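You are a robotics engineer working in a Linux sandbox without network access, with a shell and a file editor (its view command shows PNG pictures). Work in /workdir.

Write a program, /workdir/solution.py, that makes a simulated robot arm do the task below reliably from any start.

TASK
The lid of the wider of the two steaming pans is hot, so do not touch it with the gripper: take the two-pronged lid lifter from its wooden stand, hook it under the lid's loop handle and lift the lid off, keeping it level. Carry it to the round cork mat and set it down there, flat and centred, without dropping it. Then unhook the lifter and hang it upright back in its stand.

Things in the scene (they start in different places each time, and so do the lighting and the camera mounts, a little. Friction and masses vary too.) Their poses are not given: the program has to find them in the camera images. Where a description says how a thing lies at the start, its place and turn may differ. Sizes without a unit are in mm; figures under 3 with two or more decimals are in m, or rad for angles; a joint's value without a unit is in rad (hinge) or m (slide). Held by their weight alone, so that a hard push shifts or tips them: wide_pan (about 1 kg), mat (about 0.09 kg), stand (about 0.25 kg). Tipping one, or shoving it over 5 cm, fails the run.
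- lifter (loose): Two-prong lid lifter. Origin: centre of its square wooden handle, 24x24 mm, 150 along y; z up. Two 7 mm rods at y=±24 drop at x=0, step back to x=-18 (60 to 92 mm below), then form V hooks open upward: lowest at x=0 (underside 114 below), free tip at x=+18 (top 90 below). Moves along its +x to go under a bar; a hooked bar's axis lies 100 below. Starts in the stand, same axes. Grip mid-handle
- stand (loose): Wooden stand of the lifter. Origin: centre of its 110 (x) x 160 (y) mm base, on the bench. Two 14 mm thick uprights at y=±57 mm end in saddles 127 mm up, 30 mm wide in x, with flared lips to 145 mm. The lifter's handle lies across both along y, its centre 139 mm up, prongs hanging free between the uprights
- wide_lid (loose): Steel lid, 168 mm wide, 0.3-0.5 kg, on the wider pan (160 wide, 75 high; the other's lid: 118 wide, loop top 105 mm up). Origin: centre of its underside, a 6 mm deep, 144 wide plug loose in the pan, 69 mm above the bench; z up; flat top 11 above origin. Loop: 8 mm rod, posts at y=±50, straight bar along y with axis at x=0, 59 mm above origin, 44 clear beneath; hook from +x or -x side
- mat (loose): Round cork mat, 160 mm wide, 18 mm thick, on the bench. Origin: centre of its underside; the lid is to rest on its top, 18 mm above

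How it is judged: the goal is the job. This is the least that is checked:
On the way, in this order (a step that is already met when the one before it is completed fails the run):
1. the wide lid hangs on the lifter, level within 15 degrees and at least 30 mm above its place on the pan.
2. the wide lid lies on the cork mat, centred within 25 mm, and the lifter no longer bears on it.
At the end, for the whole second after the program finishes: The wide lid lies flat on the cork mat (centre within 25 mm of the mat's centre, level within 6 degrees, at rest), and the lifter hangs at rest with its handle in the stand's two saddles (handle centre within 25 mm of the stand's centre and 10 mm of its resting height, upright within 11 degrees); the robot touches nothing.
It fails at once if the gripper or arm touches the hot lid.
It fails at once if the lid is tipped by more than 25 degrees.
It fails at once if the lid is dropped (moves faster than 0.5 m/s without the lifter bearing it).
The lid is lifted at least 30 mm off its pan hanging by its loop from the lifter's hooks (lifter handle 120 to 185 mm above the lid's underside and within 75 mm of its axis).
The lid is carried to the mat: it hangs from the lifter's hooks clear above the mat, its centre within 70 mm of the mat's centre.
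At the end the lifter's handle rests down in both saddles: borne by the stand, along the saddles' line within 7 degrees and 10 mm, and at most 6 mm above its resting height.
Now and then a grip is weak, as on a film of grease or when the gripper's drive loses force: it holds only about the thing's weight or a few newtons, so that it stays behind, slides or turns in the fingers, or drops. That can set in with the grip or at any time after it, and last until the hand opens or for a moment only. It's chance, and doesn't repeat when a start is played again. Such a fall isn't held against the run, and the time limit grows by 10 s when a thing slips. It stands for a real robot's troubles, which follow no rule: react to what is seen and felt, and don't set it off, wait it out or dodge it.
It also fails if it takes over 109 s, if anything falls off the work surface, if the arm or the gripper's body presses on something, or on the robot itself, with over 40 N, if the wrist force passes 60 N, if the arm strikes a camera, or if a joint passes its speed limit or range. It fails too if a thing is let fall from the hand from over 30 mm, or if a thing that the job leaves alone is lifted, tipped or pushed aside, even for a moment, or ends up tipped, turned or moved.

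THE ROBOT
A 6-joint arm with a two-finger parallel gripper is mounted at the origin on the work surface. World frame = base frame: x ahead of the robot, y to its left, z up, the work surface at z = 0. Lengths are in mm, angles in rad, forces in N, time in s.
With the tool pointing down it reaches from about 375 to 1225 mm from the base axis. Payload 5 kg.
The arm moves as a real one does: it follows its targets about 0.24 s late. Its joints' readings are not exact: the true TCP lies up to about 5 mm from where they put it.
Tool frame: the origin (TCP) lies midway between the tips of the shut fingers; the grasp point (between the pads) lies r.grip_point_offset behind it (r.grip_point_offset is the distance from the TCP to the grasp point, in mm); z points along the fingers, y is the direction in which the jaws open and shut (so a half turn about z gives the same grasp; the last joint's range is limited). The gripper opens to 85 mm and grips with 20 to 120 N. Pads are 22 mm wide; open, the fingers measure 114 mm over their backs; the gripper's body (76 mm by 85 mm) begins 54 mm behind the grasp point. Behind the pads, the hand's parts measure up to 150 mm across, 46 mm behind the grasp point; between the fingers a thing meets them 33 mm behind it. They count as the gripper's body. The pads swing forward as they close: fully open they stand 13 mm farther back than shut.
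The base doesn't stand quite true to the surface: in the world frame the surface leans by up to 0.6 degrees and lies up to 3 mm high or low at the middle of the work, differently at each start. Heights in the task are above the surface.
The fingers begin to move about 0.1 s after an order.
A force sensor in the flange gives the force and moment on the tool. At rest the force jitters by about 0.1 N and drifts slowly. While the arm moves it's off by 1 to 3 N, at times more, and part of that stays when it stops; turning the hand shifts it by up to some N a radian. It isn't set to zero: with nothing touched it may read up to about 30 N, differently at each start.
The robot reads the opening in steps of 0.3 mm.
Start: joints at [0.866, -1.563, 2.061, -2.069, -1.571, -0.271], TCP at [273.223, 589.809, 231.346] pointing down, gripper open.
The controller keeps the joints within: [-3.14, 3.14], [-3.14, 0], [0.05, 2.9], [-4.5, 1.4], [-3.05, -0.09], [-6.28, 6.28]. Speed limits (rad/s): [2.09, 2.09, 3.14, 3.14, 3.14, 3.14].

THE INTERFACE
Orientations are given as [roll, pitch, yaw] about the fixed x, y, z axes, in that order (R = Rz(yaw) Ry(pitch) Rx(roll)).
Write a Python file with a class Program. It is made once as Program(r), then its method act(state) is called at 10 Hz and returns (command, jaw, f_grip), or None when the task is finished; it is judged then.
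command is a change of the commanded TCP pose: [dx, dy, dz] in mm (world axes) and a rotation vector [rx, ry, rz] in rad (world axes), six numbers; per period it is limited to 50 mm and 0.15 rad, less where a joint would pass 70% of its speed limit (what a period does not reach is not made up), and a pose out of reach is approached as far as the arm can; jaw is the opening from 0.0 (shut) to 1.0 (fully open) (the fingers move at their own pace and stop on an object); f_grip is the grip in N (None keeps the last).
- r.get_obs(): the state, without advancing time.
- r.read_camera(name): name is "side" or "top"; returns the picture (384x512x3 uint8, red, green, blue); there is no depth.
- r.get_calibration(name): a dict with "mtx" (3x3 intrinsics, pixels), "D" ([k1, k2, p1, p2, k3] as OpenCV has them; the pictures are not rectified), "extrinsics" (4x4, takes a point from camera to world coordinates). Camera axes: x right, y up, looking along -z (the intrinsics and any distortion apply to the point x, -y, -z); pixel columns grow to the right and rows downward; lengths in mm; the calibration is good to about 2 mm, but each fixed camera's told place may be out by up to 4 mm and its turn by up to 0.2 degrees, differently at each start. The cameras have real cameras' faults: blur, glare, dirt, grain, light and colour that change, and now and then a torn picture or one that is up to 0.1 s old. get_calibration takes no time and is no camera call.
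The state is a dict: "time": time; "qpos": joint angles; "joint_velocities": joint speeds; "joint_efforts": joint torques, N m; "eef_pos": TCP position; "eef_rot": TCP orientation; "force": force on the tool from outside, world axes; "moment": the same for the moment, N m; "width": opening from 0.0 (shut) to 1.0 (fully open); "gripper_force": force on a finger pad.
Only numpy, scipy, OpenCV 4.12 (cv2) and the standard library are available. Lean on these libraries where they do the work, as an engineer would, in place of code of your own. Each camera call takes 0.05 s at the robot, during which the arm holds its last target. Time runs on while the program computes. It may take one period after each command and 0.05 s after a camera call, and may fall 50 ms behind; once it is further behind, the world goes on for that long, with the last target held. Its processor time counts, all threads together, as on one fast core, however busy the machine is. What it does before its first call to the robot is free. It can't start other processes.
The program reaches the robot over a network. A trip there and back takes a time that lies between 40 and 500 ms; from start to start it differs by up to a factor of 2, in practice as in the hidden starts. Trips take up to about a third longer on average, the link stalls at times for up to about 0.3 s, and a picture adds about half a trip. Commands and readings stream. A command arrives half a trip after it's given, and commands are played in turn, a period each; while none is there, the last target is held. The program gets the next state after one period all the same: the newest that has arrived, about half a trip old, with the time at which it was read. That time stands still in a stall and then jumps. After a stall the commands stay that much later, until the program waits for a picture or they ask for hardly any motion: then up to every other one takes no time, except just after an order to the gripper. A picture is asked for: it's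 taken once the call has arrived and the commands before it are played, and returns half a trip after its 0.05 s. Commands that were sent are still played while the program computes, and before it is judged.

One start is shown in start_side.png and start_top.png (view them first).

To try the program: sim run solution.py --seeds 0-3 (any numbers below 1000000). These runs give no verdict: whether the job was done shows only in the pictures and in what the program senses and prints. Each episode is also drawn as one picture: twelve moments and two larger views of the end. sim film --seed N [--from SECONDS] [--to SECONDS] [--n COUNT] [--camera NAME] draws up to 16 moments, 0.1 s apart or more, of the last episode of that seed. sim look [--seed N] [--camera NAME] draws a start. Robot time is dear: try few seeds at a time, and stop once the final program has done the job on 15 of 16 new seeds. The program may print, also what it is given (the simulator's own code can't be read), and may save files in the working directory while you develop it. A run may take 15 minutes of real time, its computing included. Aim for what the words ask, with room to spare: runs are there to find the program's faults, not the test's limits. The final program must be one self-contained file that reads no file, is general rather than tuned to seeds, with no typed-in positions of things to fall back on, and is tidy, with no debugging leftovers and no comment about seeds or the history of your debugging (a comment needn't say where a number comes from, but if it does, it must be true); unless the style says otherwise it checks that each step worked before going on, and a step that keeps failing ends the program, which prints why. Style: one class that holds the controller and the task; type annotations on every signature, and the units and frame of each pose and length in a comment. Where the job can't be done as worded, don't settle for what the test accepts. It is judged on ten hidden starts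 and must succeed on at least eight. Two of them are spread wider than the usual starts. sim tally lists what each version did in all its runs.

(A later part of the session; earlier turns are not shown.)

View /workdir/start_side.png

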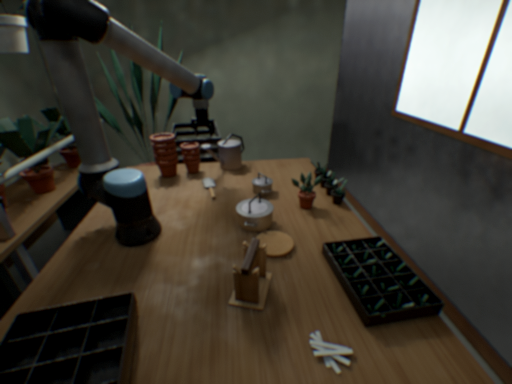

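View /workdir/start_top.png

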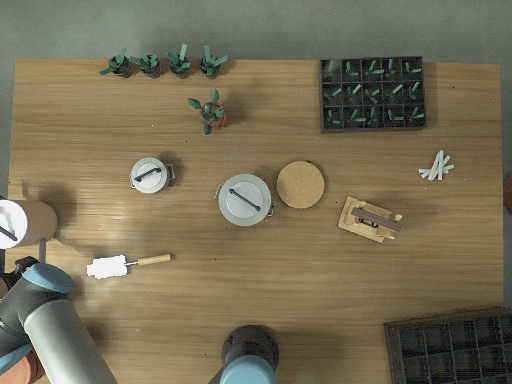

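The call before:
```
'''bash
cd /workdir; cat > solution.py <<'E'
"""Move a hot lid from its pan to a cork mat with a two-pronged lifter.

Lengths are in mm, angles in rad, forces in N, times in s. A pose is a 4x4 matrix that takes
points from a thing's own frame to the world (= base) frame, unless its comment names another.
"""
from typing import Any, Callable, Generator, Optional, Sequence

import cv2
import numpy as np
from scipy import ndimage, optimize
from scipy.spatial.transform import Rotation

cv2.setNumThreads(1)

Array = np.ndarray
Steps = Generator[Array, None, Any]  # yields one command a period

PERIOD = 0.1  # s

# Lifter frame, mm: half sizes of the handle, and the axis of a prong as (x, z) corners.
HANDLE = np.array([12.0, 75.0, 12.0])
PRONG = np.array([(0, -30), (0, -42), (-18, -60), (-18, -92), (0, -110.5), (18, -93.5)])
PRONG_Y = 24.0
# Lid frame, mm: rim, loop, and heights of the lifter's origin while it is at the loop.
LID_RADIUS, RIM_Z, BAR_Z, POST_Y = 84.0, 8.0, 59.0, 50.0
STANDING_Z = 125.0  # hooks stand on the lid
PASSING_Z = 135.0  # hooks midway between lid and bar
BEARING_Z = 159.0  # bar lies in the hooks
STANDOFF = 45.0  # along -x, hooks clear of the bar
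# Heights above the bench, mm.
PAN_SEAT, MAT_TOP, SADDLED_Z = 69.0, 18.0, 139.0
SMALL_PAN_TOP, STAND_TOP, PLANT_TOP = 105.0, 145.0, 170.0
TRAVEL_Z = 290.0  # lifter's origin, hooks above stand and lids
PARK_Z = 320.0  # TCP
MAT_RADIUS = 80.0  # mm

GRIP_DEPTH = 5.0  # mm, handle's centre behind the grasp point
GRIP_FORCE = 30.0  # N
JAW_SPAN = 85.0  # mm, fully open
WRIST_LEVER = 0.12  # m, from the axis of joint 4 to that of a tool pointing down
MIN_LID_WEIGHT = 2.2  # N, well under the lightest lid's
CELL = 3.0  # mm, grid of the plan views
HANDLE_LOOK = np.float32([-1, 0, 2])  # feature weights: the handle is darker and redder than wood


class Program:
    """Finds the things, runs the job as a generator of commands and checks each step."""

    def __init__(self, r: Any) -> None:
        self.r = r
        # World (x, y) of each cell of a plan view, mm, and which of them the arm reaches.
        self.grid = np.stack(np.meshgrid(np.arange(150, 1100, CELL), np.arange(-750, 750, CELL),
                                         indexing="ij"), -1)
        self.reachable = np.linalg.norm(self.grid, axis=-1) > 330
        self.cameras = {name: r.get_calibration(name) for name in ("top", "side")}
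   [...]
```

View /workdir/dev/a.png

View /workdir/dev/b.png

```text
-- 0
lid [545.51 400.77] 0.577662467956543 [-0.48  1.08] 0.4338383674621582
mat [550.98   8.16] 0.6030266880989075
handle (0.8398273289203644, 0.3866509199142456, 0.4531764090061188, array([ 493.43, -333.14,  -25.5 ]), array([-2.08,  0.14, -1.21])) (0.6411561518907547, 0.5061929821968079, 0.13496316969394684)
-- 1
lid [695.43 -40.87] 0.6261571049690247 [ 0.44 11.89] 0.47362399101257324
mat [488.19  76.28] 0.7429859042167664
handle (1.2214890718460083, 0.5598194003105164, 0.6616696715354919, array([ 483.55, -331.79,   25.56]), array([-1.44,  1.25, -0.66])) (0.6145111322402954, 0.42719268798828125, 0.18731844425201416)
-- 2
lid [522.2  137.11] 0.6410782337188721 [-0.17 -9.58] 0.8638401031494141
mat [680.95 -97.84] 0.7426386475563049
handle (1.182919979095459, 0.5612450242042542, 0.6216749548912048, array([ 487.68, -335.76,  -23.19]), array([-1.65,  0.11, -0.64])) (0.6583467423915863, 0.29420432448387146, 0.36414241790771484)
-- 3
lid [736.66 -59.57] 0.6111836433410645 [-1.81 13.3 ] 0.673189640045166
mat [439.12  87.56] 0.5995330214500427
handle (1.102135330438614, 0.4609611928462982, 0.6411741375923157, array([ 489.67, -256.1 ,    1.53]), array([ 5.85, -0.4 ,  0.35])) (0.44902025163173676, 0.1845327764749527, 0.26448747515678406)
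-- 4
lid [462.82 116.83] 0.5893861651420593 [  1.   -13.65] 0.6924722194671631
mat [539.35 406.37] 0.578205406665802
handle (0.6833537220954895, 0.5042665600776672, 0.17908716201782227, array([ 716.86, -454.52,    3.05]), array([3.9 , 5.36, 1.35])) (0.6285404786467552, 0.5234955549240112, 0.10504492372274399)
-- 5
lid [517.26  29.77] 0.6033531427383423 [-0.59  4.  ] 0.6868226528167725
mat [591.19 302.76] 0.7540941834449768
handle (0.9962681829929352, 0.47857174277305603, 0.5176964402198792, array([ 421.99, -324.81,  -11.26]), array([-1.92,  3.51, -0.12])) (0.6496997773647308, 0.4743421971797943, 0.17535758018493652)
-- 6
lid [457.31 -28.71] 0.6392888426780701 [-0.45 10.44] 0.6000287532806396
mat [660.25 -27.58] 0.7317817807197571
handle (1.194527804851532, 0.5291248559951782, 0.6654029488563538, array([ 538.3 , -221.22,   -8.99]), array([-0.21, -0.73, -0.79])) (0.7129349708557129, 0.4421063959598541, 0.27082857489585876)
-- 7
lid [664.63 -38.36] 0.6221960186958313 [ -0.72 -27.59] 0.747150182723999
mat [465.99 156.4 ] 0.7272117137908936
handle (1.1948953866958618, 0.6032398343086243, 0.5916555523872375, array([ 461.98, -211.58,  -16.35]), array([-0.41, -4.87,  0.07])) (0.3263639584183693, 0.11805150657892227, 0.20831245183944702)
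-- 8
lid [ 613.81 -146.57] 0.6391955018043518 [  0.12 -37.64] 0.8290560245513916
mat [494.29 122.38] 0.7956717610359192
handle (1.0978665947914124, 0.47402405738830566, 0.6238425374031067, array([ 558.07, -355.69,   12.12]), array([0.53, 1.83, 1.49])) (0.5839452520012856, 0.50547856092453, 0.07846669107675552)
-- 9
lid [631.88 263.46] 0.6045416593551636 [-0.72  9.27] 0.464327335357666
mat [646.38 -74.84] 0.63810795545578
handle (0.7294032126665115, 0.49449577927589417, 0.23490743339061737, array([ 547.15, -396.03,   16.48]), array([-2.23,  1.39, -0.85])) (0.5515083074569702, 0.28471872210502625, 0.26678958535194397)
-- 10
lid [730.67  39.4 ] 0.6412124037742615 [-3.13 20.63] 0.5588805675506592
mat [515.69  98.97] 0.7358787655830383
handle (1.1048552989959717, 0.5073351263999939, 0.5975201725959778, array([ 452.58, -380.23,  -20.9 ]), array([ 2.3 , -2.42, -0.58])) (0.716557040810585, 0.4851197898387909, 0.23143725097179413)
-- 11
lid [484.83 166.17] 0.5458210110664368 [ 1.34 14.9 ] 0.3803975582122803
mat [ 624.98 -218.24] 0.6048502326011658
handle (0.628040075302124, 0.3484918177127838, 0.2795482575893402, array([ 433.4 , -212.28,  -24.31]), array([-0.47,  7.38, -0.52])) (0.44237664341926575, 0.34014132618904114, 0.10223531723022461)
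-- 12
lid [673.15 -64.23] 0.6359949707984924 [ -0.55 -10.58] 0.7057101726531982
mat [537.55 257.14] 0.7643941044807434
handle (0.7563613653182983, 0.3782697916030884, 0.37809157371520996, array([ 517.21, -757.89, -117.08]), array([-1.46, -8.39,  0.25])) (0.4702933579683304, 0.2610064744949341, 0.2092868834733963)
-- 13
lid [543.92  66.84] 0.5834588408470154 [-1.44 32.04] 0.6973357200622559
mat [712.48 -97.43] 0.7246475219726562
handle (0.7189426422119141, 0.4088018238544464, 0.31014081835746765, array([ 393.71, -246.24,  -11.95]), array([ 3.9 , -0.35, -0.9 ])) (0.6635069251060486, 0.3671990931034088, 0.29630783200263977)
-- 14
lid [712.06  23.08] 0.5259529948234558 [-2.29 32.31] 0.5071365833282471
mat [477.75 116.95] 0.741058886051178
handle (1.0444948375225067, 0.4894784986972809, 0.5550163388252258, array([ 407.25, -218.92,   15.85]), array([ 7.82, -1.05,  1.97])) (0.3148299716413021, 0.2771662473678589, 0.03766372427344322)
-- 15
lid [ 613.98 -207.62] 0.5478866696357727 [-0.65 15.24] 0.6795530319213867
mat [491.74 178.05] 0.6025908589363098
handle (0.6357665359973907, 0.3754242956638336, 0.26034224033355713, array([ 177.63, -698.76,    9.99]), array([ 6.83, -6.42,  2.16])) (0.5052195712924004, 0.42290937900543213, 0.08231019228696823)
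-- 16
lid [509.08  13.91] 0.6158517003059387 [-0.87 -0.34] 0.788294792175293
mat [464.35 361.26] 0.6174182295799255
handle (0.7133663892745972, 0.4404471218585968, 0.27291926741600037, array([867.59, 320.51,  -0.83]), array([-7.75, -0.19, -3.89])) (0.6737020760774612, 0.44009673595428467, 0.23360534012317657)
-- 17
lid [658.7 279. ] 0.6099247336387634 [-2.24 30.61] 0.7110595703125
mat [457.75  93.83] 0.7544794678688049
handle (0.6820095777511597, 0.31460097432136536, 0.3674086034297943, array([913.5 , 234.93,  -2.32]), array([ 1.89, -4.71, -1.16])) (0.5813831090927124, 0.33054742217063904, 0.25083568692207336)
-- 18
lid [ 623.94 -171.89] 0.5927013754844666 [-1.45 13.18] 0.4612905979156494
mat [485.7  168.63] 0.5667141079902649
handle (0.9838018119335175, 0.49732229113578796, 0.4864795207977295, array([ 444.83, -247.33,  -24.43]), array([-1.1 , -5.28, -0.44])) (0.6682597696781158, 0.48474428057670593, 0.1835154891014099)
-- 19
lid [470.37 304.68] 0.6120986342430115 [-1.27  5.43] 0.6716029644012451
mat [541.04  67.6 ] 0.5733281970024109
handle (0.5707056671380997, 0.356395959854126, 0.2143097072839737, array([887.49, 313.24,  11.53]), array([-10.5,  10.3,   6.5])) (0.549876794219017, 0.31113019585609436, 0.23874659836292267)
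-- 20
lid [569.58 172.82] 0.5751636624336243 [-1.91 -4.07] 0.6566741466522217
mat [700.93 -43.05] 0.7070684432983398
handle (0.7349380850791931, 0.5270505547523499, 0.20788753032684326, array([ 744.65, -423.42,    3.08]), array([  5.83, -15.59,   4.2 ])) (0.6817425936460495, 0.4731287956237793, 0.2086137980222702)
-- 21
lid [537.05 377.2 ] 0.5564272403717041 [ -0.99 -16.12] 0.3331305980682373
mat [623.04  18.14] 0.749599277973175
handle (1.2246295809745789, 0.6406200528144836, 0.5840095281600952, array([ 566.49, -224.  ,  -20.8 ]), array([ 0.06,  0.16, -0.57])) (0.6373629570007324, 0.3321240246295929, 0.3052389323711395)
-- 22
lid [615.38 261.66] 0.6167938113212585 [-2.02 -0.35] 0.6281611919403076
mat [603.12  38.21] 0.7542650103569031
handle (1.3193370699882507, 0.565527617931366, 0.7538094520568848, array([ 504.77, -276.32,    7.67]), array([ 1.12, -5.23,  0.36])) (0.5113639906048775, 0.3988882005214691, 0.11247579008340836)
-- 23
lid [521.06 287.26] 0.6167945265769958 [-2.28 21.71] 0.7728464603424072
mat [649.92   8.41] 0.6718800663948059
handle (0.5390940010547638, 0.3014979660511017, 0.2375960350036621, array([ 514.53, -766.34, -109.73]), array([-11.45, -10.49,  -0.78])) (0.534159928560257, 0.2665882408618927, 0.26757168769836426)
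-- 24
lid [467.27 -14.84] 0.6132298111915588 [  0.2  -48.46] 0.832817792892456
mat [503.79 364.16] 0.6076094508171082
handle (1.2913839221000671, 0.6358711123466492, 0.655512809753418, array([ 367.76, -246.52,   -1.6 ]), array([2.61, 0.26, 0.21])) (0.7013330459594727, 0.3867814838886261, 0.31455156207084656)
-- 25
lid [ 640.58 -175.34] 0.47989463806152344 [-1.94  3.47] 0.6051771640777588
mat [464.09   1.04] 0.5786387324333191
handle (1.0146043002605438, 0.4307385981082916, 0.5838657021522522, array([ 483.99, -348.88,   -5.38]), array([3.15, 0.77, 0.33])) (0.5071840584278107, 0.38860559463500977, 0.1185784637928009)
-- 26
lid [601.78 313.33] 0.631260097026825 [-2.7  44.31] 0.5587775707244873
mat [472.43 111.13] 0.6092339158058167
handle (1.1263740062713623, 0.5808625221252441, 0.5455114841461182, array([ 406.07, -246.4 ,    9.68]), array([ 4.33, -2.37,  0.61])) (0.6944641768932343, 0.47414276003837585, 0.2203214168548584)
-- 27
lid [653.14 186.68] 0.654224157333374 [-2.38 -5.3 ] 0.6683006286621094
mat [552.06 -54.34] 0.6385568976402283
handle (0.349303413182497, 0.39050889015197754, -0.041205476969480515, array([ 156.95, -649.46,   11.63]), array([-2.07,  3.63, -0.14])) (0.3095119073987007, 0.4223814904689789, -0.11286958307027817)
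-- 28
lid [585.54 112.25] 0.5744602680206299 [-1.49 -5.99] 0.7828078269958496
mat [467.43 320.52] 0.5942983031272888
handle (0.976370096206665, 0.49182844161987305, 0.484541654586792, array([ 493.79, -278.01,  -26.66]), array([ 2.64, -3.19,  0.9 ])) (0.41997743397951126, 0.32211044430732727, 0.09786698967218399)
-- 29
lid [ 625.82 -142.29] 0.6444773077964783 [-1.33  3.42] 0.6681060791015625
mat [610.11 167.19] 0.7503231167793274
handle (1.1127033829689026, 0.42544686794281006, 0.6872565150260925, array([ 444.97, -291.01,  -11.36]), array([ 4.5 , -0.84,  0.73])) (0.5457528531551361, 0.36497530341148376, 0.18077754974365234)
-- 30
lid [417.33 166.71] 0.6316995024681091 [ 1.3  -0.17] 0.7509315013885498
mat [ 606.1  -114.07] 0.7681038975715637
handle (0.6537252068519592, 0.39070335030555725, 0.263021856546402, array([869.19, 354.67,   8.38]), array([ 0.99,  3.89, -4.84])) (0.5352044254541397, 0.3589634597301483, 0.1762409657239914)
-- 31
lid [561.46  12.57] 0.5816232562065125 [-1.37 48.46] 0.5992355346679688
mat [506.68 266.13] 0.8007219433784485
handle (0.932552844285965, 0.5435134172439575, 0.38903942704200745, array([ 442.17, -403.34,   -3.11]), array([-3.71,  4.33, -0.28])) (0.6986122131347656, 0.34183573722839355, 0.35677647590637207)
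-- 32
lid [687.09   7.44] 0.5484822392463684 [-1.82 20.89] 0.6007087230682373
mat [464.7  110.22] 0.6999187469482422
handle (0.9904625713825226, 0.45130929350852966, 0.5391532778739929, array([ 552.75, -381.31,   -8.42]), array([ 0.94, -2.53,  0.08])) (0.5931990146636963, 0.31727084517478943, 0.27592816948890686)
-- 33
lid [ 701.87 -128.68] 0.6134472489356995 [-1.58 26.7 ] 0.5574040412902832
mat [564.34  18.21] 0.6640295386314392
handle (0.6188779845833778, 0.5048626661300659, 0.11401531845331192, array([ 745.53, -320.99,    2.57]), array([ 6.87,  2.07, -1.99])) (0.5774794965982437, 0.39559265971183777, 0.18188683688640594)
-- 34
lid [ 609.22 -186.19] 0.5927273035049438 [-1.69 -8.23] 0.7761893272399902
mat [608.8    6.47] 0.7534125447273254
handle (0.9317013621330261, 0.5454578995704651, 0.38624346256256104, array([ 387.02, -258.74,    5.85]), array([ 2.49, 12.07, -0.22])) (0.7101658284664154, 0.41035088896751404, 0.29981493949890137)
-- 35
lid [643.34 224.29] 0.5790510773658752 [-0.02  8.48] 0.5128271579742432
mat [421.62  81.45] 0.7980883717536926
handle (1.1169052124023438, 0.5649284720420837, 0.55197674036026, array([ 375.11, -284.36,   24.57]), array([ 1.86, -3.55, -0.67])) (0.5691217929124832, 0.432124525308609, 0.1369972676038742)
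-- 36
lid [539.47 227.12] 0.5813762545585632 [ -1.19 -15.84] 0.5916171073913574
mat [653.81 -15.79] 0.6546767354011536
handle (1.127296805381775, 0.5439171195030212, 0.5833796858787537, array([ 460.68, -185.81,   -6.02]), array([ 3.27,  4.58, -0.77])) (0.551931619644165, 0.2577347457408905, 0.29419687390327454)
-- 37
lid [442.66 100.46] 0.5686593055725098 [-0.26 43.98] 0.5701992511749268
mat [633.44 -70.93] 0.7426455616950989
handle (1.093017429113388, 0.4574681222438812, 0.6355493068695068, array([ 525.96, -377.87,   11.27]), array([-2.91,  1.92, -0.19])) (0.6832388490438461, 0.5316638350486755, 0.1515750139951706)
-- 38
lid [ 630.08 -191.65] 0.5991981625556946 [-2.    5.24] 0.7449488639831543
mat [504.55 198.78] 0.7486810684204102
handle (0.6595238894224167, 0.42000094056129456, 0.23952294886112213, array([ 534.64, -203.1 ,    5.72]), array([8.57, 8.43, 4.41])) (0.6474942564964294, 0.2827545702457428, 0.36473968625068665)
-- 39
lid [671.7   -5.84] 0.46800461411476135 [-1.77 22.29] 0.6956098079681396
mat [547.22 253.29] 0.7681629061698914
handle (0.630114957690239, 0.38530001044273376, 0.2448149472475052, array([887.5 , 261.94,   0.56]), array([-4.63, -9.78, -1.49])) (0.5589987933635712, 0.2849918007850647, 0.27400699257850647)
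0.520977258682251
```

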